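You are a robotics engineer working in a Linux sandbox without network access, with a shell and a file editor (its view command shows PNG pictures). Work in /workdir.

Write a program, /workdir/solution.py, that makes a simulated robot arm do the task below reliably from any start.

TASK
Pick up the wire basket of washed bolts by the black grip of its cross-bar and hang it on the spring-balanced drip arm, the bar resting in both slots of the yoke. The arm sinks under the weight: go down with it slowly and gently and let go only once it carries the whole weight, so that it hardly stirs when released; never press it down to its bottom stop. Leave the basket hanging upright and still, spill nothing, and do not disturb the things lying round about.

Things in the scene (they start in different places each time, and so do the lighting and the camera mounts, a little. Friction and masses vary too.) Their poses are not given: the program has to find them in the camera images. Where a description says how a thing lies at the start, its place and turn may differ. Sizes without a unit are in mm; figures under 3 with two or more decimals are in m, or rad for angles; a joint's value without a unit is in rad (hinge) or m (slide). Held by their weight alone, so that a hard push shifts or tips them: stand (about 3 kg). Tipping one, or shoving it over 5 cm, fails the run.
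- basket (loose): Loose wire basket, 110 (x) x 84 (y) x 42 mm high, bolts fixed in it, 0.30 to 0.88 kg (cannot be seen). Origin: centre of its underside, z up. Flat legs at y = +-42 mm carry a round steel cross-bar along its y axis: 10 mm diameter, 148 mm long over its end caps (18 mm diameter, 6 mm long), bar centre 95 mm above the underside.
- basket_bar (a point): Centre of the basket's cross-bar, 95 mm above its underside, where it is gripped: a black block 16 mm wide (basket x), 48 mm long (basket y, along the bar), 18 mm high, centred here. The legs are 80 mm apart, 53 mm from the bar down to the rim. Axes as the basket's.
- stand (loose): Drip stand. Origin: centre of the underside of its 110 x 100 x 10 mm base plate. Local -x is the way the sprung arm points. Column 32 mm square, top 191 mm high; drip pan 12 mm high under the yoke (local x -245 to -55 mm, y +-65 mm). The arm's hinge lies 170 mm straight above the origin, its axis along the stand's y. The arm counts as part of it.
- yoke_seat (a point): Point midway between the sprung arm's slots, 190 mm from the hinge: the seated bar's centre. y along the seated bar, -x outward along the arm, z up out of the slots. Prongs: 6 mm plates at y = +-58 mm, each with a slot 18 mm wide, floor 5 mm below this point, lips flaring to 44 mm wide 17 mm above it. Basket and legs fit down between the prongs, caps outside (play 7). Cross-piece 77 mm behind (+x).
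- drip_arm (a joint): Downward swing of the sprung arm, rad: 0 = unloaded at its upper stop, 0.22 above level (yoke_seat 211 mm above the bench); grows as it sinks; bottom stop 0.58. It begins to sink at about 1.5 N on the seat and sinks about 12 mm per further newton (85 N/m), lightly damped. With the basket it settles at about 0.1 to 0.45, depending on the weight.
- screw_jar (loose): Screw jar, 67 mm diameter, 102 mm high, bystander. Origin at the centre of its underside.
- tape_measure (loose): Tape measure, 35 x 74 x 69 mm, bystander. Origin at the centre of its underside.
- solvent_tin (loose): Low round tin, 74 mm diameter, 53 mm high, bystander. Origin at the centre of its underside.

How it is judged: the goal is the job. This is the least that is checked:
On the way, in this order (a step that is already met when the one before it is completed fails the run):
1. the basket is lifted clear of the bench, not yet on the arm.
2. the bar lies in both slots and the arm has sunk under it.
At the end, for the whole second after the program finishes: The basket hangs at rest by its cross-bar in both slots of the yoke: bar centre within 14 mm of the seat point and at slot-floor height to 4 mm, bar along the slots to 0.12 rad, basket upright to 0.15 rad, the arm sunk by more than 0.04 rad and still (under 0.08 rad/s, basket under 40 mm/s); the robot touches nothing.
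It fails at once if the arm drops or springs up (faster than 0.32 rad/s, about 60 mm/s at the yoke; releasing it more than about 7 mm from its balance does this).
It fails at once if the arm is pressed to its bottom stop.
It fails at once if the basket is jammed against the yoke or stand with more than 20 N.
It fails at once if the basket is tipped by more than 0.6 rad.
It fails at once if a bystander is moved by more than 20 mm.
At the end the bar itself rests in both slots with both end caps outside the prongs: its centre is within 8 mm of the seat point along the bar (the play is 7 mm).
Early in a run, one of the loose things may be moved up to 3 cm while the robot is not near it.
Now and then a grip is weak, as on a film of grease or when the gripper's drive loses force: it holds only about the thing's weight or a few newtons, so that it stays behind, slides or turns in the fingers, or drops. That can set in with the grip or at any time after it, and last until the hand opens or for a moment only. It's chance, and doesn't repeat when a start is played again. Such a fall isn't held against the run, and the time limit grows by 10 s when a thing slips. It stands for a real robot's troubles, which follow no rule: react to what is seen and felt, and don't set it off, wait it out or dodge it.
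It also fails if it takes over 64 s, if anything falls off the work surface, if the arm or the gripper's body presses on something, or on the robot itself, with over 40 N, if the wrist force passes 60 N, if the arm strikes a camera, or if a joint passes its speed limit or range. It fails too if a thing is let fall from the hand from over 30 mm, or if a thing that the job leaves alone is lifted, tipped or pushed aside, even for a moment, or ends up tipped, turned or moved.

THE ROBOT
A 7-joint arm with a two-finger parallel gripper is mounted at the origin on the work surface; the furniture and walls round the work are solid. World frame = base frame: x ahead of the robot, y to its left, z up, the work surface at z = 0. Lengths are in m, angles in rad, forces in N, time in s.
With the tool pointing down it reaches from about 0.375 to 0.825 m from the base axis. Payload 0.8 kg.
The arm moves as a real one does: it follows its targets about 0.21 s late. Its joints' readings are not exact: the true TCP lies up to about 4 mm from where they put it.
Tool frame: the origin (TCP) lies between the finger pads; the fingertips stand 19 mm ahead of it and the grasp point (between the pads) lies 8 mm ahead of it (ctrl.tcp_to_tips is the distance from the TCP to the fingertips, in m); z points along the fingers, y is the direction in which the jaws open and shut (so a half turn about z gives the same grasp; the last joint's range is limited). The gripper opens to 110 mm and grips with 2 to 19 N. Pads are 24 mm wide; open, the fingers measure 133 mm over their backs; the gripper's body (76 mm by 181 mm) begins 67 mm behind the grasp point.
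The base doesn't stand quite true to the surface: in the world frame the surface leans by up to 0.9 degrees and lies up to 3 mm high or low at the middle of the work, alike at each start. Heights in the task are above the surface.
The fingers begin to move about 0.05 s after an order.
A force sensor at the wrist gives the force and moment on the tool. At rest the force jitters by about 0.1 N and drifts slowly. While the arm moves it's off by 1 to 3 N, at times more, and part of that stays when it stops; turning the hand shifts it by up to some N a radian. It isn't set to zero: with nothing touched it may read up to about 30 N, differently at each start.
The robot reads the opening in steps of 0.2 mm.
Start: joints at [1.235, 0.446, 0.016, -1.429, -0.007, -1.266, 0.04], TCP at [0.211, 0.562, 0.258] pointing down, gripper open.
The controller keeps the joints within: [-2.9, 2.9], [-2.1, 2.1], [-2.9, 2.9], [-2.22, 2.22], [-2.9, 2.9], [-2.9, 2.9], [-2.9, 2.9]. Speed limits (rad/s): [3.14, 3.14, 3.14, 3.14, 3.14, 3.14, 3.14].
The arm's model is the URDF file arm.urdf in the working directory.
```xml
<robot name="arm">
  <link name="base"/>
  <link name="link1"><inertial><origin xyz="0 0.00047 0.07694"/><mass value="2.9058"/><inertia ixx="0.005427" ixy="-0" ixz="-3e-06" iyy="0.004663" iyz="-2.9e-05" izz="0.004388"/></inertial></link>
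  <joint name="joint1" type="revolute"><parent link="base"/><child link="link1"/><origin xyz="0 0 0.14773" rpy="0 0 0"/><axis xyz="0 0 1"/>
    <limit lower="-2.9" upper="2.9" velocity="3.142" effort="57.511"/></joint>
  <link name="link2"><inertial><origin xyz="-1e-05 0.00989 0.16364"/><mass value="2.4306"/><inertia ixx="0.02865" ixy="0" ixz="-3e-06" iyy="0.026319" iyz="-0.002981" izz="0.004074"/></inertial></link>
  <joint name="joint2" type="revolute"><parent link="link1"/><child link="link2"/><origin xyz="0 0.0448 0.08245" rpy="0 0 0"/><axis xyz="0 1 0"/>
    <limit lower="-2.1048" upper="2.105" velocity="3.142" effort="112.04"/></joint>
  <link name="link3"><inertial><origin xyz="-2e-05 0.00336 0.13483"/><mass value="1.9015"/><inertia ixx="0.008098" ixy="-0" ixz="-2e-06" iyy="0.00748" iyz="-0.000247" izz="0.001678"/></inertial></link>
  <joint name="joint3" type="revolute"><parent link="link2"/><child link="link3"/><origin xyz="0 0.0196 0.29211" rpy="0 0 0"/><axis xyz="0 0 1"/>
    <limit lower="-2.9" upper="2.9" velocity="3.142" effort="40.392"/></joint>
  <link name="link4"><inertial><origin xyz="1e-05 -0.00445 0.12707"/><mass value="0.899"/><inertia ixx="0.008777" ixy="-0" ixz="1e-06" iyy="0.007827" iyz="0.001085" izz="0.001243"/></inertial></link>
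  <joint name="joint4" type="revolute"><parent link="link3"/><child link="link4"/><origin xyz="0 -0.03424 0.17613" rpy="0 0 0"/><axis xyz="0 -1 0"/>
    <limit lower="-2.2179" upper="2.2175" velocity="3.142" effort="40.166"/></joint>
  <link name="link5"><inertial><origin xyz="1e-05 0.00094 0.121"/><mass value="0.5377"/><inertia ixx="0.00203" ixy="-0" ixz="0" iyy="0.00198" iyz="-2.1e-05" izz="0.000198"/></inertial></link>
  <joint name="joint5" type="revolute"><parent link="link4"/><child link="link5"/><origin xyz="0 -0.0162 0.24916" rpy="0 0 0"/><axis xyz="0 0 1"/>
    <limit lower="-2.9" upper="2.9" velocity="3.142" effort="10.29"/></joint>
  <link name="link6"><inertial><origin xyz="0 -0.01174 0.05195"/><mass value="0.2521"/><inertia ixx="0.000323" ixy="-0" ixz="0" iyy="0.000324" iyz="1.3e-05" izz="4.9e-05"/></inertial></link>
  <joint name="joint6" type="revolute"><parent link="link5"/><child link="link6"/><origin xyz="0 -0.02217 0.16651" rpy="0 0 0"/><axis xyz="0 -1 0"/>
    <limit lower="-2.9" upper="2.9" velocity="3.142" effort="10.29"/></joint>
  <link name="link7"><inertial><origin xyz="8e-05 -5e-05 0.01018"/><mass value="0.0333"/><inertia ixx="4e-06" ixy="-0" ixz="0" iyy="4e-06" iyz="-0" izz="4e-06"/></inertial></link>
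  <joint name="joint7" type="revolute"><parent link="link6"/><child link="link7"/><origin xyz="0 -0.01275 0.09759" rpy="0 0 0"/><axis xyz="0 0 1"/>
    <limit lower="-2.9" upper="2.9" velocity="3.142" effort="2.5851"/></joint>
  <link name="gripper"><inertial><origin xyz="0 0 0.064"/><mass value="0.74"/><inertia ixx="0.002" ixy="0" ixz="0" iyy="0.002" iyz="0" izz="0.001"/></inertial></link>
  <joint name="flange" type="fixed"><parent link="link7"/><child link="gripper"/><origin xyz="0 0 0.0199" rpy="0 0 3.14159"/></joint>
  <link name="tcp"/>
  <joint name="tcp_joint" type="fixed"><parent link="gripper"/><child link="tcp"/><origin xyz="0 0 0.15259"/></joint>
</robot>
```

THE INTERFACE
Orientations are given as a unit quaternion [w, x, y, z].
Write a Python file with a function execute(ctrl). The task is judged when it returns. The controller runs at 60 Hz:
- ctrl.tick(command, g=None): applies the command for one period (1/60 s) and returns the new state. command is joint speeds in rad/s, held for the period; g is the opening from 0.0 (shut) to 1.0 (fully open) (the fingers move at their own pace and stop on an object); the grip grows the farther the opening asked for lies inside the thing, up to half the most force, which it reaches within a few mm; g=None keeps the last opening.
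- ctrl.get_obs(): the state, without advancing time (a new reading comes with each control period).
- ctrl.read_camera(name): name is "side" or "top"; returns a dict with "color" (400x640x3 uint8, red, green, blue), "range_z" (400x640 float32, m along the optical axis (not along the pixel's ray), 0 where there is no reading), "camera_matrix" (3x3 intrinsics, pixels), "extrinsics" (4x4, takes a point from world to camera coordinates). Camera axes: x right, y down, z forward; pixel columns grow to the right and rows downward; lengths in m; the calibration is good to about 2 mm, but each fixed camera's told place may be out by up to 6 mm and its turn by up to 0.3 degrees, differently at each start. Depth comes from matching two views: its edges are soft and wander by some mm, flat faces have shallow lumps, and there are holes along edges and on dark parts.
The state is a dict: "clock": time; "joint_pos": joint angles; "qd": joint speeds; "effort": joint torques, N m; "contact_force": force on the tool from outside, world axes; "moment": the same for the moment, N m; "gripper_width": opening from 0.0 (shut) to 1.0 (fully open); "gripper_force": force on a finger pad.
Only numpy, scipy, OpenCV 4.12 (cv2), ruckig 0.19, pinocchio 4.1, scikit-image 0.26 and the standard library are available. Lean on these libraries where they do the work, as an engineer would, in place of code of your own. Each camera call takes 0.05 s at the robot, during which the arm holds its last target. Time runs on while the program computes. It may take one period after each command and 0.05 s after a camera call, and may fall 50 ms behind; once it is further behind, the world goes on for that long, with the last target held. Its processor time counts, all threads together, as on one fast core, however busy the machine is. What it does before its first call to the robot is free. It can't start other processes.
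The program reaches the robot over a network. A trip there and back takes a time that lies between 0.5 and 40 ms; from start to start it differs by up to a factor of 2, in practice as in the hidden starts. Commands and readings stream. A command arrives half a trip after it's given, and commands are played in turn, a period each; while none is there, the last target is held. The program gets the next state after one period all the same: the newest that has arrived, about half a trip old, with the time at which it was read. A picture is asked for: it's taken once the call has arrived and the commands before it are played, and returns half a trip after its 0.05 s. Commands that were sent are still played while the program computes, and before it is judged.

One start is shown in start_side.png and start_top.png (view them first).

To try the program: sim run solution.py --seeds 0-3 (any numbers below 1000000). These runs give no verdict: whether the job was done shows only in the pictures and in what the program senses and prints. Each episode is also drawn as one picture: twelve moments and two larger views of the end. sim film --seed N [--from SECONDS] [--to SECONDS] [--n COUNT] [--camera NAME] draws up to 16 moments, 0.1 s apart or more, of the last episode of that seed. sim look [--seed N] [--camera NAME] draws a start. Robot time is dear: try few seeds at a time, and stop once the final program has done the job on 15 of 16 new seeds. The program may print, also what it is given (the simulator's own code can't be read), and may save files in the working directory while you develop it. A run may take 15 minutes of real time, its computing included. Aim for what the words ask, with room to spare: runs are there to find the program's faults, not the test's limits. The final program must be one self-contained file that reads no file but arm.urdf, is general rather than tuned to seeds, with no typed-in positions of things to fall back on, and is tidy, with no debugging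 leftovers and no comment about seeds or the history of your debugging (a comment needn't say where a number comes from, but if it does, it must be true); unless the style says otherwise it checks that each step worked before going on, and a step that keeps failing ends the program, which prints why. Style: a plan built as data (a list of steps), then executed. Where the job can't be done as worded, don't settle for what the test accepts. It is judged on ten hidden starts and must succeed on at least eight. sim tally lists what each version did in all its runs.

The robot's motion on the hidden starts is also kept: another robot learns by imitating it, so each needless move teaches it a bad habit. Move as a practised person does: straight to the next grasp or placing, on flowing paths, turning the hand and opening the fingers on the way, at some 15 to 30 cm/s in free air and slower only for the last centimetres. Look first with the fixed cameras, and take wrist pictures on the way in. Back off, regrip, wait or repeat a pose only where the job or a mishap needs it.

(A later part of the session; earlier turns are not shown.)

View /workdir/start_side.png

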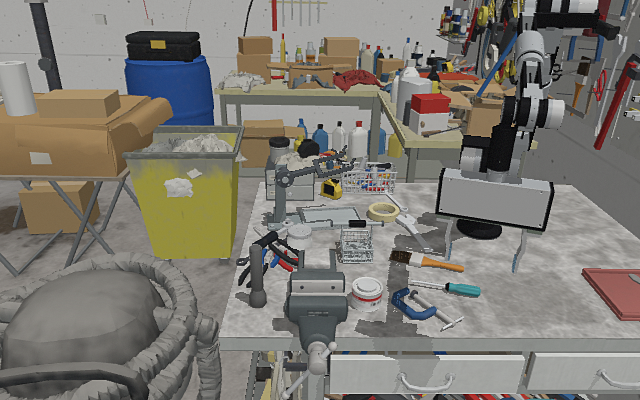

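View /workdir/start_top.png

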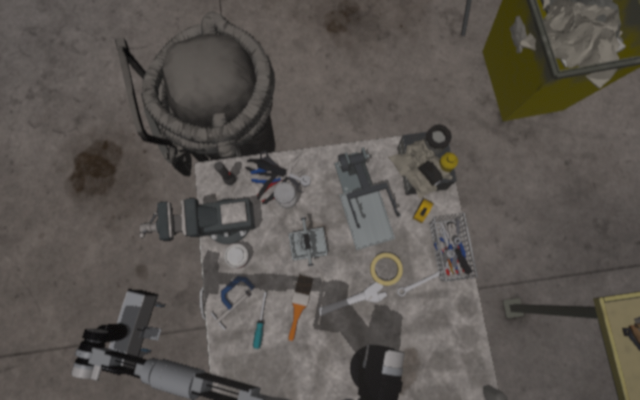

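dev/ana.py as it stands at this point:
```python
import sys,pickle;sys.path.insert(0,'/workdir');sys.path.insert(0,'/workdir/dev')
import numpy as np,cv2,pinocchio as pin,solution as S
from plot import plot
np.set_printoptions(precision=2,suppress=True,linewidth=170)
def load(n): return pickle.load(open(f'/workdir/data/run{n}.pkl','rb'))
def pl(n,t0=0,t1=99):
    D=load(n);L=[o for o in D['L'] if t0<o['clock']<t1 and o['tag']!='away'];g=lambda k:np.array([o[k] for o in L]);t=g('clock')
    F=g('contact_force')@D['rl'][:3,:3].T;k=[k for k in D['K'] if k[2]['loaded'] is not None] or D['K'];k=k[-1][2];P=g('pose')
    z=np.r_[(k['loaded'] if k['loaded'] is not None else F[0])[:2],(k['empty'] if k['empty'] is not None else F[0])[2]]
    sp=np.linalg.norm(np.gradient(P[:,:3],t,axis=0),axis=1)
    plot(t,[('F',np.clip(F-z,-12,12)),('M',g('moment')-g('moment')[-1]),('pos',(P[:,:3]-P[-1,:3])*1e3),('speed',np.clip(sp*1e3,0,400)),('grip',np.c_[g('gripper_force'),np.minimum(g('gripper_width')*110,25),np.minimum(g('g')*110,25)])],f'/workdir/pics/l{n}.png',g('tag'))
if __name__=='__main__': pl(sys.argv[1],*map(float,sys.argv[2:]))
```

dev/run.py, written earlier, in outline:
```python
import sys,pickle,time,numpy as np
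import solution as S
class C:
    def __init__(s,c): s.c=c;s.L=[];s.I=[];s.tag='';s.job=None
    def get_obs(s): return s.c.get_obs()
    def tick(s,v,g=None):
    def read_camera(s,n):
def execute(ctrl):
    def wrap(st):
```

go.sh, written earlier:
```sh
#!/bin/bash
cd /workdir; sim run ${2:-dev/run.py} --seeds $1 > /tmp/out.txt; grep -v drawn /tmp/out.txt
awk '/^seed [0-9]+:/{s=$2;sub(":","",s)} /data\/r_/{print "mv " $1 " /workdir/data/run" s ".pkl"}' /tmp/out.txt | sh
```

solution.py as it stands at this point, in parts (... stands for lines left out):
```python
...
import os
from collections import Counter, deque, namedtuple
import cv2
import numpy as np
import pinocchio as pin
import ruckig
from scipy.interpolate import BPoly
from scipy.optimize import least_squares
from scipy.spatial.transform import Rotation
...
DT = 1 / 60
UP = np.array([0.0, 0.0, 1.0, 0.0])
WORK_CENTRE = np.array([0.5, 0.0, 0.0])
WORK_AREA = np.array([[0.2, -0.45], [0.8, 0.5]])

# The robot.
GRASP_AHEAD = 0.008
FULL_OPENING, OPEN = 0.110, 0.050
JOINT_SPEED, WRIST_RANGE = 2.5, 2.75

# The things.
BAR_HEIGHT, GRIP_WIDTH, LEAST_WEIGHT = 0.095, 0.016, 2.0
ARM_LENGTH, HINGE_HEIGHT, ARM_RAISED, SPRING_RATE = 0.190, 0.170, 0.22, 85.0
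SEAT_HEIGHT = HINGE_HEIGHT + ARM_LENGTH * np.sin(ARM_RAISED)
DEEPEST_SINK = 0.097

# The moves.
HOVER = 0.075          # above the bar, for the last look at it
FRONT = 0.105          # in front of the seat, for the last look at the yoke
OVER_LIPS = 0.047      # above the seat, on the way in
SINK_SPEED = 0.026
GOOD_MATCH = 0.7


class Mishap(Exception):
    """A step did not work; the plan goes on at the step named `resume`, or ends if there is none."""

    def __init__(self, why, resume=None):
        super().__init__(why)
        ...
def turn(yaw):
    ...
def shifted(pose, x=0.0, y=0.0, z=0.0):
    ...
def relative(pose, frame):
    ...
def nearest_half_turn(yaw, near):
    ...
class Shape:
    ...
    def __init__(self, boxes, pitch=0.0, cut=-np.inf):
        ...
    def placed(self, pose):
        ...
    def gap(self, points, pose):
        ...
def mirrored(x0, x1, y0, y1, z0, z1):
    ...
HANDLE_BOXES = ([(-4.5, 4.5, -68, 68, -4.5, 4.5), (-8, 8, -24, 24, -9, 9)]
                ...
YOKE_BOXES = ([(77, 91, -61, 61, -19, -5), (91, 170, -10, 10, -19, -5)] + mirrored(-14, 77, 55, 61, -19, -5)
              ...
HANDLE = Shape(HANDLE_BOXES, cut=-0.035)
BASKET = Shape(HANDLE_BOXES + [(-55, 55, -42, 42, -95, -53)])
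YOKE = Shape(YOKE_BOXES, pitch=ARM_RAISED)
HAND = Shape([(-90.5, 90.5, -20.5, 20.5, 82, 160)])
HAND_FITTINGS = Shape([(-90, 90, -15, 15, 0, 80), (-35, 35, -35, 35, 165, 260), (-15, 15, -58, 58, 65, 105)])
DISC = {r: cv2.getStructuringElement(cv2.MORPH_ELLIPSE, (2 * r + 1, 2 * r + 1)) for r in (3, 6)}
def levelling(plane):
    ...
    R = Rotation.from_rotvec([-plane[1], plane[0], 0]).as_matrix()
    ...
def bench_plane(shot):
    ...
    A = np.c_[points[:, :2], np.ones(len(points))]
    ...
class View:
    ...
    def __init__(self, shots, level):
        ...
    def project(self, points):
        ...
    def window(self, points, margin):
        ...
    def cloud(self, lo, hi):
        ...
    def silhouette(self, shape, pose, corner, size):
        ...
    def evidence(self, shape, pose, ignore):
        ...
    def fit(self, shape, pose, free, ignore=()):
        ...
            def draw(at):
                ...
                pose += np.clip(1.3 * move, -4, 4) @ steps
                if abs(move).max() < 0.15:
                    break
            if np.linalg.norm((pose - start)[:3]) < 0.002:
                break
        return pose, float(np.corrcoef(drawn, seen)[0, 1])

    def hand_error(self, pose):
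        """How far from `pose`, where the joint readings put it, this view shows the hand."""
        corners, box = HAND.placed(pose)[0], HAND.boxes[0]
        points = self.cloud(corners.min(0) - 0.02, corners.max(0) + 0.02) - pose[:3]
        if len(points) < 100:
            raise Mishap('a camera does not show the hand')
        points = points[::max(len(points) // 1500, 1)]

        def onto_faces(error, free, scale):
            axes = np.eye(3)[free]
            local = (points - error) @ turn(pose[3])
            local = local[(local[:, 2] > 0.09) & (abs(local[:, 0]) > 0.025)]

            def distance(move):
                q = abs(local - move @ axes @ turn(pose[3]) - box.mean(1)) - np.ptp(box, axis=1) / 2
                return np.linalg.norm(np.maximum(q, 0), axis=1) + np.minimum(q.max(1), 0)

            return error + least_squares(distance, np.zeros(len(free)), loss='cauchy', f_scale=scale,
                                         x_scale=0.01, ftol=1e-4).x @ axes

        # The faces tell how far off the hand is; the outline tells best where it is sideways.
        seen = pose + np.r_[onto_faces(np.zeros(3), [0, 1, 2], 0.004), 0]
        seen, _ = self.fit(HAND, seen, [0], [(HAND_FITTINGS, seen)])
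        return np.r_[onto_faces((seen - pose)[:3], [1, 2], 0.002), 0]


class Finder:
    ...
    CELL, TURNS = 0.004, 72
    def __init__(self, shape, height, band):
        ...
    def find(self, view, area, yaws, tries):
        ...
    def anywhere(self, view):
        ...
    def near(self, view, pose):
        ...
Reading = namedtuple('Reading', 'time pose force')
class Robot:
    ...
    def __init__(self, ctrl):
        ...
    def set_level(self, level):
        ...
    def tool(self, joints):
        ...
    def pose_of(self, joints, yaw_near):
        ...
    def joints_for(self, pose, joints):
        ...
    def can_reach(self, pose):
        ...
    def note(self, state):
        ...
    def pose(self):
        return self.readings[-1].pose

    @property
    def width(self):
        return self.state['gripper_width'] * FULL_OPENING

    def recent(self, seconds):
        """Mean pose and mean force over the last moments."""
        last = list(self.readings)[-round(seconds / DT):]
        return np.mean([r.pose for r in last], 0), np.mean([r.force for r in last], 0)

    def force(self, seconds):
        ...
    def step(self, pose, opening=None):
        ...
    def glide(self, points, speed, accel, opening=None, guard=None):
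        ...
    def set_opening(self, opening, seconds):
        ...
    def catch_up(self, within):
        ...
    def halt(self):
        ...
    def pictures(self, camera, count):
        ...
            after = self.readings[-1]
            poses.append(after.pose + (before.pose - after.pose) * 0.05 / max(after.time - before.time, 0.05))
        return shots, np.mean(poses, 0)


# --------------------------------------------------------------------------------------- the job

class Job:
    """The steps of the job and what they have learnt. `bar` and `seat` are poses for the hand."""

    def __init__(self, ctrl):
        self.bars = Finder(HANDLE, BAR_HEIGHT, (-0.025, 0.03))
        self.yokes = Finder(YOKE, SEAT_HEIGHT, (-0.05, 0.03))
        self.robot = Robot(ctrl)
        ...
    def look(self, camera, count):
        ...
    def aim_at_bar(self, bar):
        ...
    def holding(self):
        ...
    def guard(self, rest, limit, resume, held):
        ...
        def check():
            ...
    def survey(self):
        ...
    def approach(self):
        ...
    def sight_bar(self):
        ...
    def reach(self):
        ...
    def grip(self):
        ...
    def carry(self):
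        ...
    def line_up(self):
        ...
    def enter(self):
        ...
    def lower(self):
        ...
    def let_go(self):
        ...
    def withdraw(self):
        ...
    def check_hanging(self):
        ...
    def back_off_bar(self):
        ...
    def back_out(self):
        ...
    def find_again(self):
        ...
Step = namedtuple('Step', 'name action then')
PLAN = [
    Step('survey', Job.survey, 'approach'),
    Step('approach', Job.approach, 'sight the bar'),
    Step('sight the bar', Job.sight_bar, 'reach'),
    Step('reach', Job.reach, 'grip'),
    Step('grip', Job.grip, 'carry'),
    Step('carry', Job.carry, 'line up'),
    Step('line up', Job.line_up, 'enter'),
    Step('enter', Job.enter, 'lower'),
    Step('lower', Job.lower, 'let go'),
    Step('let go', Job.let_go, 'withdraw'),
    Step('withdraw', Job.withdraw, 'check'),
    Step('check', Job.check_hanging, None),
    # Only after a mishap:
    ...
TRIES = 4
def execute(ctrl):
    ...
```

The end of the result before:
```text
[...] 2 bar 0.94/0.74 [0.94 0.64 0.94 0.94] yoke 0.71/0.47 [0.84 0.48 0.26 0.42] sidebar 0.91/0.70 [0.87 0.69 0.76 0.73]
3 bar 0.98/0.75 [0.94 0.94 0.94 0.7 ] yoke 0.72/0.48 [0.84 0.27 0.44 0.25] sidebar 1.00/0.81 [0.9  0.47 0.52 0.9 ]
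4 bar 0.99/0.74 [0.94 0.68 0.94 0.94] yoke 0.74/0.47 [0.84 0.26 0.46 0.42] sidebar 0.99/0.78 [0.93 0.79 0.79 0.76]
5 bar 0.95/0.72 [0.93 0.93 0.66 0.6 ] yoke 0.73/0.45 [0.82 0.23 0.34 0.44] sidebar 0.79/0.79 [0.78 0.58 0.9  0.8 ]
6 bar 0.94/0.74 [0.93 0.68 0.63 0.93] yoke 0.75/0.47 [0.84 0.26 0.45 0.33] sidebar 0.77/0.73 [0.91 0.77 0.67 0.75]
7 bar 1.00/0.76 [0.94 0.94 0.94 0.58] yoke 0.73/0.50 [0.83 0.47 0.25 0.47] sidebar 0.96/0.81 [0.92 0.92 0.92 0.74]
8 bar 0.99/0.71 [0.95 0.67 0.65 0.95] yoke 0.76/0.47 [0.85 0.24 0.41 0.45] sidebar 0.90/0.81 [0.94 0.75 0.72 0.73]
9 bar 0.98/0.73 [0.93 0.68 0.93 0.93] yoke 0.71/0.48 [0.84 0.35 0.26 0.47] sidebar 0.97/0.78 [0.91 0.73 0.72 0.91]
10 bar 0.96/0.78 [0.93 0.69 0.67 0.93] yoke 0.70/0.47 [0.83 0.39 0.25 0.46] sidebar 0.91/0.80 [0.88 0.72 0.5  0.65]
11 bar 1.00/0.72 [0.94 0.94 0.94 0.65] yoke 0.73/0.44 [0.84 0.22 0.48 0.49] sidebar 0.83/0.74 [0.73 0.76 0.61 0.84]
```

```bash
cd /workdir; python3 - <<'E'
s=open('solution.py').read()
a=s.index('class Job:')
s=s[:a]+'''def arm_angle(sunk):
    """The drip arm's angle above level when its seat has sunk so far."""
    return np.arcsin((SEAT_HEIGHT - sunk - HINGE_HEIGHT) / ARM_LENGTH)


def sunk_seat(seat, sunk):
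    return shifted(seat, x=ARM_LENGTH * (np.cos(ARM_RAISED) - np.cos(arm_angle(sunk))), z=-sunk)


class Job:
    """The steps of the job and what they have learnt."""

    def __init__(self, ctrl):
        self.bars = Finder(HANDLE, BAR_HEIGHT, (-0.025, 0.03))
        self.yokes = Finder(YOKE, SEAT_HEIGHT, (-0.05, 0.03))
        self.robot = Robot(ctrl)
        self.level = {}                  # per camera: its levelling
        self.error = {}                  # per camera: where it shows the hand, less where the hand is
        self.home = None                 # the hand's first pose, out of the top camera's way
        self.bar = self.seat = None      # the hand's poses for the grasp and for seating the bar
        self.yoke = None                 # the unloaded yoke as the top camera shows it
        self.empty = self.loaded = None  # the wrist force without and with the basket
        self.firm = None                 # the finger force of a good grip
        self.fallen = False

    # Helpers.

    def look(self, camera, count):
        shots, hand = self.robot.pictures(camera, count)
        return View(shots, self.level[camera]), hand

    def aim_at_yoke(self, yoke):
        self.yoke, self.seat = yoke, yoke - self.error['top']

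    def aim_at_bar(self, bar):
        """Of the grasps half a turn apart, take the one that turns the hand least over the whole job."""
        now = self.robot.target[3]
        grasps = [np.r_[bar[:3], nearest_half_turn(bar[3], now) + k * np.pi] for k in (-1, 0, 1)]
        grasps.sort(key=lambda grasp: abs(grasp[3] - now) + abs(self.seat[3] - grasp[3]))
        self.bar = next((grasp for grasp in grasps if self.robot.can_reach(grasp)), None)
        if self.bar is None:
            raise Mishap('the basket is out of reach')

    def holding(self):
        return abs(self.robot.width - GRIP_WIDTH) < 0.003

    def check_held(self, resume):
        if self.robot.width < GRIP_WIDTH - 0.003:
            raise Mishap('the basket slipped out of the fingers', resume)

    def check_free(self, rest, limit, resume):
        if np.linalg.norm(self.robot.force(0.05) - rest) > limit:
            self.robot.halt()
            raise Mishap('the hand or the basket ran into something', resume)

    def check_carried(self):
        left = np.linalg.norm((self.robot.pose - self.bar)[:2]) > 0.02
        self.check_held('find the basket again' if left else 'back off the bar')
        self.check_free(self.empty, 20.0, None)

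    def way_to_yoke(self):
        """Control poses from the bar's place up, and round the near prong to the front of the yoke."""
        front = shifted(self.seat, x=-FRONT, z=OVER_LIPS)
        beside = shifted(front, y=0.6 * relative(self.bar, front)[1], z=-0.02)
        return [self.bar + 0.06 * UP, self.bar + 0.09 * UP, beside, beside, front]

    # The steps.

    def survey(self):
        robot = self.robot
        shots = {'top': robot.pictures('top', 2)[0], 'side': robot.pictures('side', 1)[0]}
        planes = {camera: bench_plane(shots[camera][0]) for camera in shots}
        self.level = {camera: levelling(planes[camera]) for camera in shots}
        robot.set_level(levelling((planes['top'] + planes['side']) / 2))
        top = View(shots['top'], self.level['top'])
        self.home, self.error['top'] = robot.target, top.hand_error(robot.pose)
        bar, bar_match = self.bars.anywhere(top)
        yoke, yoke_match = self.yokes.anywhere(top)
        if bar_match < BAR_MATCH or yoke_match < GOOD_MATCH:
            raise Mishap('the basket or the yoke is not to be seen', 'survey')
        self.aim_at_yoke(yoke)
        self.aim_at_bar(bar - self.error['top'])

    def approach(self):
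        robot, hover = self.robot, self.bar + HOVER * UP
        above = np.r_[hover[:2], max(robot.target[2], hover[2]), hover[3]]
        robot.glide([above, hover], 0.30, 0.7, OPEN)

    def sight_bar(self):
        """The basket may have been moved: see it and the hand in the same pictures."""
        self.robot.catch_up(0.008)
        side, hand = self.look('side', 2)
        self.error['side'] = side.hand_error(hand)
        expected = self.bar + self.error['side']
        if self.fallen:  # it may stand on something, so its height is unknown
            bar, match = side.fit(HANDLE, expected, [0, 2, 3])
        else:
            bar, match = self.bars.near(side, expected)
        print('sight', match, (bar - expected) * 1e3)
        if match < GOOD_MATCH:
            raise Mishap('the basket is not under the hand', 'find the basket again')
        self.aim_at_bar(bar - self.error['side'])

    def reach(self):
        robot, rest = self.robot, self.robot.force(0.2)
        above = self.bar + 0.06 * UP
        robot.glide([above, above, self.bar], 0.10, 0.35, OPEN,
                    guard=lambda: self.check_free(rest, 7.0, 'back off the bar'))
        robot.catch_up(0.004)

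    def grip(self):
        """Close, and meanwhile see whether the stand has been moved."""
        robot = self.robot
        robot.set_opening(GRIP_WIDTH + 0.008, 0.4)
        self.empty = robot.force(0.3)
        robot.set_opening(0.0, 0.25)
        yoke, match = self.yokes.near(self.look('top', 1)[0], self.yoke)
        if match > GOOD_MATCH:
            self.aim_at_yoke(yoke)
        for _ in range(30):
            robot.step(robot.target)
            if robot.squeeze > FIRM_GRIP:
                break
        if not self.holding():
            raise Mishap('the fingers did not close on the grip', 'back off the bar')
        if robot.squeeze < FIRM_GRIP:
            raise Mishap('the grip is weak', 'open the fingers')

    def carry(self):
        robot = self.robot

        def guard():
            self.check_carried()
            # Once the yoke is nearer than the basket's old place, going on is the quicker way to put it down.
            if robot.squeeze < FIRM_GRIP and self.holding() and \\
                    np.linalg.norm((robot.target - self.bar)[:2]) < np.linalg.norm((robot.target - self.seat)[:2]):
                raise Mishap('the grip has gone weak', 'set the basket down')

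        robot.glide(self.way_to_yoke(), 0.22, 0.4, guard=guard)
        robot.catch_up(0.002)

    def line_up(self):
        """See the held basket and the yoke in the same pictures, and aim the one at the other."""
        robot = self.robot
        self.loaded = robot.force(0.2)
        top, hand = self.look('top', 3)
        self.check_held('find the basket again')
        if self.empty[2] - self.loaded[2] < LEAST_WEIGHT:
            raise Mishap('the wrist does not feel the basket', 'feel again')
        yoke, yoke_match = self.yokes.near(top, self.yoke)
        bar, bar_match = top.fit(BASKET, hand + self.error['top'], [0, 1], [(YOKE, yoke)])
        print('line', yoke_match, bar_match, (yoke - self.yoke) * 1e3, relative(bar, hand + self.error['top']) * 1e3)
        if min(yoke_match, bar_match) < GOOD_MATCH:
            raise Mishap('the held basket or the yoke is not to be seen', 'line up')
        self.yoke, self.seat = yoke, yoke - (bar - hand)

    def enter(self):
        """In between the prongs, the bar above the lips."""
        over = self.seat + OVER_LIPS * UP
        mouth = shifted(over, x=-0.85 * FRONT)

        def guard():
            self.check_held('let go')
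            self.check_free(self.loaded, 10.0 if self.robot.force(0.05)[2] > self.loaded[2] + 2 else 5.0,
                            'back out of the yoke')

        self.robot.glide([mouth, mouth, over, over, over - 0.010 * UP], 0.15, 0.35, guard=guard)

    def lower(self):
        """Into the slots and down along the arm's arc, until the wrist feels no weight."""
        robot, seat = self.robot, self.seat
        unloaded = np.r_[self.loaded[:2], self.empty[2]]
        height, speed, aside, touch, calm = robot.target[2], 0.0, 0.0, None, 0
        for _ in range(round(14 / DT)):
            pose, force = robot.recent(0.25)
            push, quick_push = (np.array([force, robot.force(0.08)]) - unloaded) @ turn(seat[3])
            if force[2] - self.loaded[2] < 0.5:
                touch = robot.pose[2] if touch is None or height > seat[2] - 0.02 else touch
            start = np.clip(pose[2] if touch is None else touch, seat[2] - 0.01, seat[2] + LONGEST_SLIDE)
            sunk = max(start - height, 0.0)
            # Only the force square to the arm turns it.
            surplus = push[2] + push[0] * np.tan(arm_angle(sunk))
            balance = pose[2] + surplus / SPRING_RATE
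            wanted = np.clip(2.5 * (balance - height), -SINK_SPEED, SINK_SPEED)
            speed += np.clip(wanted - speed, -0.15 * DT, 0.15 * DT)
            height += speed * DT
            # Give way to the slots' lips and walls.
            aside += np.clip(0.0015 * (quick_push[0] - np.clip(quick_push[0], -0.5, 0.5)), -0.008, 0.008) * DT
            target = shifted(sunk_seat(seat, sunk), x=aside)
            robot.step(np.r_[target[:2], height, target[3]])

            self.check_held('let go')
            if np.linalg.norm(push[:2]) > 8.0 or (force[2] - self.loaded[2] < 0.5 and height < seat[2] - 0.025):
                raise Mishap('the bar did not go into the slots', 'back out of the yoke')
            if sunk > DEEPEST_SINK:
                raise Mishap('the arm is near its stop and still does not carry the basket')
            calm = calm + 1 if abs(surplus) < 0.2 and abs(speed) < 0.004 else 0
            if calm * DT > 0.25:
                print('low', start - seat[2], sunk, aside, push, self.empty[2] - self.loaded[2])
                return
        raise Mishap('the arm does not come to carry the basket', 'back out of the yoke')

    def let_go(self):
        """Ease the grip, so that whatever is out of balance slides out gently, then open."""
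        robot, held = self.robot, self.robot.width
        if self.holding():
            robot.set_opening(held - 0.0006, 0.1)
            robot.set_opening(held + 0.0002, 0.7)
            robot.set_opening(held + 0.003, 0.4)
        robot.set_opening(OPEN, 0.25)

    def withdraw(self):
        robot = self.robot
        clear = max(robot.target[2] + 0.07, self.seat[2] + OVER_LIPS)
        robot.glide([np.r_[robot.target[:2], clear, robot.target[3]]], 0.18, 0.5)
        robot.catch_up(0.004)
        if robot.width < OPEN - 0.005:
            raise Mishap('the fingers did not open')

    def check_hanging(self):
        """The basket must be seen on the arm's arc, still, with its caps outside the prongs."""
        shots, _ = self.robot.pictures('side', 3)
        side, seat = View(shots, self.level['side']), self.seat + self.error['side']
        basket, match = max((side.fit(BASKET, sunk_seat(seat, sunk), [0, 2]) for sunk in (0.02, 0.05, 0.08)),
                            key=lambda fit: fit[1])
        sunk = seat[2] - basket[2]
        print('hang', match, sunk, relative(basket, seat), side.stir(shots, BASKET, basket))
        if match < GOOD_MATCH or not 0.0 < sunk < 0.11 or abs(relative(basket, sunk_seat(seat, sunk))[0]) > 0.014:
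            raise Mishap('the basket is not to be seen on the arm', 'find the basket again')
        if side.stir(shots, BASKET, basket) > STILL:
            raise Mishap('the basket is still swinging', 'let it settle')
        place = sunk_seat(self.yoke, sunk)
        basket, match = self.look('top', 2)[0].fit(BASKET, place, [1], [(Shape(YOKE_BOXES, arm_angle(sunk)), place)])
        print('top', match, relative(basket, place))
        if match > GOOD_MATCH and abs(relative(basket, place)[1]) > 0.008:
            raise Mishap('an end cap lies on a prong')

    # Steps for after a mishap.

    def open_fingers(self):
        self.robot.set_opening(OPEN, 0.3)

    def back_off_bar(self):
        self.robot.glide([self.bar + HOVER * UP], 0.15, 0.5, OPEN)

    def set_down(self):
        """Back to where the basket stood, until the bench takes its weight."""
        robot = self.robot
        lift = robot.target[2] - self.bar[2]
        above = self.bar + min(lift, 0.07) * UP

        def guard():
            self.check_carried()
            if robot.pose[2] < self.bar[2] + LONGEST_SLIDE and robot.force(0.05)[2] > self.empty[2] + 2.0:
                robot.halt()
                raise Mishap('the basket is down, but has slid in the fingers', 'back off the bar')

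        if lift > LONGEST_SLIDE:
            robot.glide([above, above, self.bar + LONGEST_SLIDE * UP], 0.2, 0.6, guard=guard)
        robot.glide([self.bar], 0.03, 0.4, guard=guard)
        robot.catch_up(0.002)

    def back_out(self):
        robot = self.robot
        over = np.r_[robot.target[:2], self.seat[2] + OVER_LIPS, robot.target[3]]
        robot.glide([over], SINK_SPEED, 0.2)
        robot.glide([shifted(over, x=-FRONT - relative(over, self.seat)[0])], 0.1, 0.35)
        robot.catch_up(0.002)

    def pause(self):
        self.robot.set_opening(self.robot.opening, 1.5)

    def find_again(self):
        """Take the arm out of the top camera's way and look over the whole bench."""
        robot = self.robot
        high = np.r_[robot.target[:2], max(robot.target[2], self.home[2]), robot.target[3]]
        way = (self.home - high) * [1, 1, 0, 0]
        robot.glide([high, high + way * min(1.0, 0.3 / max(np.linalg.norm(way), 0.01))], 0.30, 0.7, OPEN)
        robot.catch_up(0.01)
        bar, match = self.bars.anywhere(self.look('top', 2)[0])
        print('again', bar, match)
        if match < BAR_MATCH:
            raise Mishap('the basket is not to be seen upright on the bench', 'find the basket again')
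        self.fallen = True
        self.aim_at_bar(bar - self.error['top'])
        body = np.mgrid[-0.09:0.09:19j, -0.04:0.04:9j, 0:0.2:21j].reshape(3, -1).T
        body = body[(body[:, 2] > 0.06) | (abs(body[:, :2]) < [0.04, 0.015]).all(1)]
        if np.linalg.norm(YOKE.gap(body @ turn(self.bar[3]).T + self.bar[:3], self.seat), axis=1).min() < 0.005:
            raise Mishap('the basket lies under the yoke, where the hand cannot reach it')


# Each step checks its own outcome. `then` names the step that follows when it has worked.
Step = namedtuple('Step', 'name action then')
PLAN = [
    Step('survey', Job.survey, 'approach'),
    Step('approach', Job.approach, 'sight the bar'),
    Step('sight the bar', Job.sight_bar, 'reach'),
    Step('reach', Job.reach, 'grip'),
    Step('grip', Job.grip, 'carry'),
    Step('carry', Job.carry, 'line up'),
    Step('line up', Job.line_up, 'enter'),
    Step('enter', Job.enter, 'lower'),
    Step('lower', Job.lower, 'let go'),
    Step('let go', Job.let_go, 'withdraw'),
    Step('withdraw', Job.withdraw, 'check'),
    Step('check', Job.check_hanging, None),
    # Only after a mishap:
    Step('open the fingers', Job.open_fingers, 'grip'),
    Step('set the basket down', Job.set_down, 'back off the bar'),
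    Step('back off the bar', Job.back_off_bar, 'sight the bar'),
    Step('find the basket again', Job.find_again, 'approach'),
    Step('feel again', Job.pause, 'line up'),
    Step('back out of the yoke', Job.back_out, 'line up'),
    Step('let it settle', Job.pause, 'check'),
]
'''+s[s.index('TRIES = 4'):]
s=s.replace("OVER_LIPS = 0.047      # above the seat, on the way in","OVER_LIPS = 0.052      # above the seat, on the way in\nLONGEST_SLIDE = 0.020  # of the grip down the fingers before it drops out")
s=s.replace("GOOD_MATCH = 0.7\n","\n# Seeing.\nGOOD_MATCH, BAR_MATCH = 0.7, 0.8\nSTILL = 0.0005\n")
s=s.replace("JOINT_SPEED, WRIST","FIRM_GRIP = 7.0\nJOINT_SPEED, WRIST")
s=s.replace("        self.firm = None                 # the finger force of a good grip\n","")
s=s.replace("tries=1)","tries=3)")
s=s.replace('''    def recent(self''','''    @property
    def squeeze(self):
        return self.state['gripper_force']

    def recent(self''')
s=s.replace('''    def hand_error(self''','''    def stir(self, shots, shape, pose):
        """How far, in m, the shape shifts between the colour pictures."""
        (u, v), rays, _ = self.window(shape.placed(pose), 1)
        grey = np.array([cv2.GaussianBlur(shot['color'][v:v + rays.shape[0], u:u + rays.shape[1]].mean(2), (0, 0), 1.2)
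                         for shot in shots])
        slopes = np.reshape(np.gradient(grey.mean(0)), (2, -1)).T
        shifts = np.linalg.lstsq(slopes, (grey - grey.mean(0)).reshape(len(shots), -1).T, rcond=None)[0]
        return np.ptp(shifts, axis=1).max() * np.linalg.norm(pose[:3] - self.eye) / self.K[0, 0]

    def hand_error(self''')
open('solution.py','w').write(s)
E
sed -i 's/precision=2/precision=3/' dev/run.py
dev/go.sh 12-15 | grep -v "end \|data/\|printed"; python3 dev/fin.py 12 13 14 15
```

```text
seed 12: ran (22.17 s, 0.34 s of it while the program computed)
  peaks (forces smoothed over 0.04 s; joint_speed as a share of its limit): {'wrist_N': 7.39, 'joint_speed': 0.43}
    sight 0.9033807800659411 [26.845 13.703  0.406 45.835]
    line 0.8293632563383404 0.979526910203481 [-0.175  0.624  0.    -6.871] [-7.352  2.068  0.   ]
    low 2.8275641927921757e-05 0.05132235353251899 -0.000423338802192453 [ 0.742  0.779 -0.046] 6.387059074504119
    hang 0.7970069986090661 0.05638623692180525 [ 0.    -0.001 -0.056] 2.7425986136924956e-05
    top 0.9637661262790194 [0.    0.002 0.   ]
    The basket hangs on the drip arm.
seed 13: ran (25.62 s, 0.31 s of it while the program computed)
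  peaks (forces smoothed over 0.04 s; joint_speed as a share of its limit): {'wrist_N': 8.06, 'joint_speed': 0.31}
    sight 0.9259630663626487 [  3.181   1.147   1.125 -15.41 ]
    5.7 s, carry: the basket slipped out of the fingers
    sight 0.918852399493173 [-4.003 -4.688 -0.543 -5.893]
    line 0.8336341339881504 0.9778855361665938 [ 1.61  -0.382  0.    11.246] [-3.924  4.767  0.   ]
    low -0.0016247212031907932 0.060512527605266375 0.0008325362760403739 [-0.48  -0.176 -0.14 ] 7.132186386608354
    hang 0.7810281734228214 0.06608747465084161 [-0.002 -0.001 -0.066] 2.432184650547268e-05
    top 0.8998291460313816 [0.002 0.005 0.   ]
    The basket hangs on the drip arm.
seed 14: ran (21.79 s, 0.37 s of it while the program computed)
  peaks (forces smoothed over 0.04 s; joint_speed as a share of its limit): {'wrist_N': 6.43, 'joint_speed': 0.32}
    sight 0.910906132638291 [  2.242   0.05    0.184 -30.033]
    line 0.8224289426291828 0.9796535670654415 [-0.272  0.023  0.     4.297] [-1.176  3.387  0.   ]
    low -0.0004504402601775148 0.04511814489501978 0.000991058599307526 [ 0.119  1.343 -0.131] 5.696047819290026
    hang 0.8403548169349306 0.0457933950768426 [-0.003 -0.    -0.046] 5.5812935245610925e-06
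    top 0.9651652831701097 [0.    0.001 0.   ]
    The basket hangs on the drip arm.
seed 15: ran (20.57 s, 0.38 s of it while the program computed)
  peaks (forces smoothed over 0.04 s; joint_speed as a share of its limit): {'wrist_N': 5.64, 'joint_speed': 0.25}
    sight 0.9192835259458456 [-10.1   -26.6     0.825  20.324]
    line 0.8251094141452661 0.9303754841426742 [ 0.884 -0.113  0.    -1.079] [-3.296  1.886  0.   ]
    low 2.4345827810134946e-05 0.033985283458001614 0.0009535603073212782 [ 0.925 -0.471 -0.175] 4.7806434879591695
    hang 0.7934920134160312 0.037331254492876526 [-0.005 -0.    -0.037] 2.030038126042803e-05
    top 0.9253242111084483 [-0.     0.001  0.   ]
    The basket hangs on the drip arm.
4 run
12 off depth [0.4 0.2] colour [-4.6  0.2] q 0.91 swing pp um [29.1 28.6] Fz held-free -0.19 empty-free -0.18 W 6.4 arm 0.27 mishaps 0 
     dtop [7.  3.2 2.4] dside [ 0.8 -0.1  2. ] end 17.3
13 off depth [ 0.5 -0. ] colour [-1.5 -1. ] q 0.88 swing pp um [20.2 16. ] Fz held-free -0.04 empty-free 0.11 W 7.1 arm 0.33 mishaps 5 
     dtop [9.  0.2 5.6] dside [-3.3  0.7  5. ] end 20.9
14 off depth [ 1.4 -0.1] colour [ 1.4 -0.1] q 0.90 swing pp um [18.1 13.4] Fz held-free -0.08 empty-free 0.01 W 5.7 arm 0.24 mishaps 0 
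     dtop [0.5 3.9 0.9] dside [ 5.4 -3.4  0.7] end 16.9
15 off depth [0.2 0.4] colour [-4.8  0.9] q 0.92 swing pp um [15.8 13.9] Fz held-free -0.23 empty-free -0.09 W 4.8 arm 0.18 mishaps 0 
     dtop [3.7 1.  1.9] dside [-1.4 -0.2  1.1] end 15.8
```

```bash
cd /workdir; python3 dev/ana.py 13 4 11; cat > dev/inj.py <<'E'
"""Fault injection for the recovery code: FAULT = (step, seconds into it, kind)."""
import sys;sys.path.insert(0,'/workdir/dev')
import run
def make(step,at,kind,n=12):
    class C(run.C):
        t0=None;left=n;done=False
        def tick(s,v,g=None):
            t=s.c.get_obs()['clock']
            if s.tag==step and s.t0 is None: s.t0=t
            on=s.t0 is not None and t>s.t0+at and not s.done
            if on and kind=='drop':
                g=.0175/.11;s.left-=1;s.done=s.left<=0
            if on and kind=='weak' and g>.3: s.done=True
            o=super().tick(v,g)
            return dict(o,gripper_force=4.) if on and kind=='weak' else o
    def execute(ctrl): run.C=C;run.execute(ctrl)
    return execute
E
mk(){ echo "import sys;sys.path.insert(0,'/workdir/dev');import inj;execute=inj.make($2)" > dev/i$1.py; }
mk 1 "'carry',1.2,'drop'"; mk 2 "'carry',1.1,'weak'"; mk 3 "'lower',1.2,'drop'"; mk 4 "'enter',0.1,'drop'"
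for i in 1 2 3 4; do dev/go.sh $((20+i)) dev/i$i.py | grep -v "data/\|printed"; grep drawn /tmp/out.txt; done
```

View /workdir/pics/l13.png

```text
seed 21: ran (31.01 s, 0.42 s of it while the program computed)
  peaks (forces smoothed over 0.04 s; joint_speed as a share of its limit): {'wrist_N': 4.5, 'joint_speed': 0.45}
    sight 0.8845277327972498 [  5.24    4.702   3.524 -27.656]
    6.6 s, carry: the grip has gone weak
    6.8 s, set the basket down: the basket slipped out of the fingers
    again [ 0.402  0.07   0.095 -0.579] 0.9348757732849601
    sight 0.8817830858154158 [3.397 0.    2.581 8.184]
    13.3 s, carry: the grip has gone weak
    13.3 s, set the basket down: the basket slipped out of the fingers
    sight 0.882245965671011 [-2.183  0.     1.235 -0.91 ]
    line 0.7970370664844689 0.979928458810208 [ 1.363 -1.205  0.    17.808] [-6.015 -1.949  0.   ]
    low 0.002029751084606901 0.016878756854637744 -0.0033321144944669775 [ 0.917  0.174 -0.154] 3.3158134482338784
    hang 0.7456973829404682 0.015151040233557456 [-0.005  0.    -0.015] 1.1370050103742401e-05
    top 0.9603350470289449 [-0.    -0.001  0.   ]
    The basket hangs on the drip arm.
    end 26.2583 {'top': array([0.01 , 0.005, 0.003, 0.   ]), 'side': array([-0.005, -0.002, -0.001,  0.   ])}
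1 run
seed 21 drawn, picture: /workdir/pics/film_29_21.png
seed 22: stopped at 33.51 s: the program stopped with an error, or used up its computing time (33.51 s, 0.6 s of it while the program computed)
  peaks (forces smoothed over 0.04 s; joint_speed as a share of its limit): {'wrist_N': 9.39, 'joint_speed': 0.68}
    Traceback (most recent call last):
      File "/workdir/dev/inj.py", line 16, in execute
        def execute(ctrl): run.C=C;run.execute(ctrl)
                                   ~~~~~~~~~~~^^^^^^
      File "/workdir/dev/run.py", line 31, in execute
        pickle.dump(dict(L=c.L,I=c.I,K=K,level={k:v.homogeneous for k,v in c.job.level.items()},rl=c.job.robot.level.homogeneous),open(fn,'wb'))
        ~~~~~~~~~~~^^^^^^^^^^^^^^^^^^^^^^^^^^^^^^^^^^^^^^^^^^^^^^^^^^^^^^^^^^^^^^^^^^^^^^^^^^^^^^^^^^^^^^^^^^^^^^^^^^^^^^^^^^^^^^^^^^^^^^^^^^^^^
    OSError: [Errno 27] File too large
    sight 0.9181553140918317 [  6.862   5.404   2.591 -13.943]
    6.3 s, carry: the grip has gone weak
    sight 0.8913908112089035 [ 2.274  0.633 -0.473 14.886]
    line 0.8059683189109665 0.9662470757351193 [ 0.247 -0.801  0.     0.833] [-5.92  -2.712  0.   ]
    low 0.001166045262046722 0.0717330537589646 0.0009686766790612951 [ 0.002 -0.686 -0.051] 8.03866137657435
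    hang 0.688661062352808 0.07560756144242836 [-0.001 -0.    -0.076] 1.843545872264076e-05
    24.4 s, check: the basket is not to be seen on the arm
    again [ 0.561 -0.192  0.095 -1.102] 0.6955108483714206
    26.2 s, find the basket again: the basket is not to be seen upright on the bench
    again [ 0.561 -0.192  0.095 -1.108] 0.7097548853790158
    28.1 s, find the basket again: the basket is not to be seen upright on the bench
    again [ 0.562 -0.192  0.095 -1.102] 0.706421640708115
    29.2 s, find the basket again: the basket is not to be seen upright on the bench
    again [ 0.561 -0.192  0.095 -1.093] 0.6972130519321869
    29.4 s, find the basket again: the basket is not to be seen upright on the bench
    Giving up at "find the basket again".
    end 29.3917 {'top': array([ 0.005, -0.003,  0.003,  0.   ]), 'side': array([-0.002, -0.003,  0.001,  0.   ])}
1 run
seed 22 drawn, picture: /workdir/pics/film_30_22.png
seed 23: ran (17.19 s, 0.33 s of it while the program computed)
  peaks (forces smoothed over 0.04 s; joint_speed as a share of its limit): {'wrist_N': 5.16, 'joint_speed': 0.24}
    sight 0.9336455821389513 [ 3.529 -0.324 -1.637 15.473]
    line 0.8266006458900759 0.9877841924548306 [-0.019 -0.696  0.     8.318] [-8.296  3.583  0.   ]
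    10.9 s, lower: the basket slipped out of the fingers
    hang 0.7172929768784383 0.0349692569864464 [-0.003  0.    -0.035] 7.732637373362166e-05
    top 0.970696773919407 [ 0.    -0.002  0.   ]
    The basket hangs on the drip arm.
    end 12.5833 {'top': array([ 0.008, -0.005,  0.   ,  0.   ]), 'side': array([ 0.003, -0.008,  0.002,  0.   ])}
1 run
seed 23 drawn, picture: /workdir/pics/film_31_23.png
seed 24: ran (20.93 s, 0.56 s of it while the program computed)
  peaks (forces smoothed over 0.04 s; joint_speed as a share of its limit): {'wrist_N': 8.79, 'joint_speed': 0.65}
    sight 0.866291659995383 [ 1.973  3.771 -2.165 54.848]
    line 0.8224268453622575 0.696639564177536 [ 0.958  0.616  0.    -0.259] [ -4.664 -11.872   0.   ]
    8.1 s, line up: the held basket or the yoke is not to be seen
    line 0.8147893980763671 0.7366776762387068 [ 0.211  0.543  0.    -6.066] [ -4.69  -15.861   0.   ]
    9.0 s, enter: the basket slipped out of the fingers
    hang 0.6600012563181705 0.0909377333615773 [-0.038  0.008 -0.091] 2.4159851708614016e-05
    10.5 s, check: the basket is not to be seen on the arm
    again [ 0.517 -0.274  0.095  0.327] 0.7071749468101772
    12.4 s, find the basket again: the basket is not to be seen upright on the bench
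    again [ 0.685 -0.255  0.095  0.175] 0.7387719768778824
    14.2 s, find the basket again: the basket is not to be seen upright on the bench
    again [ 0.558 -0.182  0.095 -1.103] 0.7014957221044387
    15.2 s, find the basket again: the basket is not to be seen upright on the bench
    again [ 0.626  0.206  0.095 -0.517] 0.72599732404439
    15.4 s, find the basket again: the basket is not to be seen upright on the bench
    Giving up at "find the basket again".
    end 15.4417 {'top': array([-0.001,  0.008, -0.001,  0.   ]), 'side': array([ 0.002, -0.009,  0.002,  0.   ])}
1 run
seed 24 drawn, picture: /workdir/pics/film_32_24.png
```

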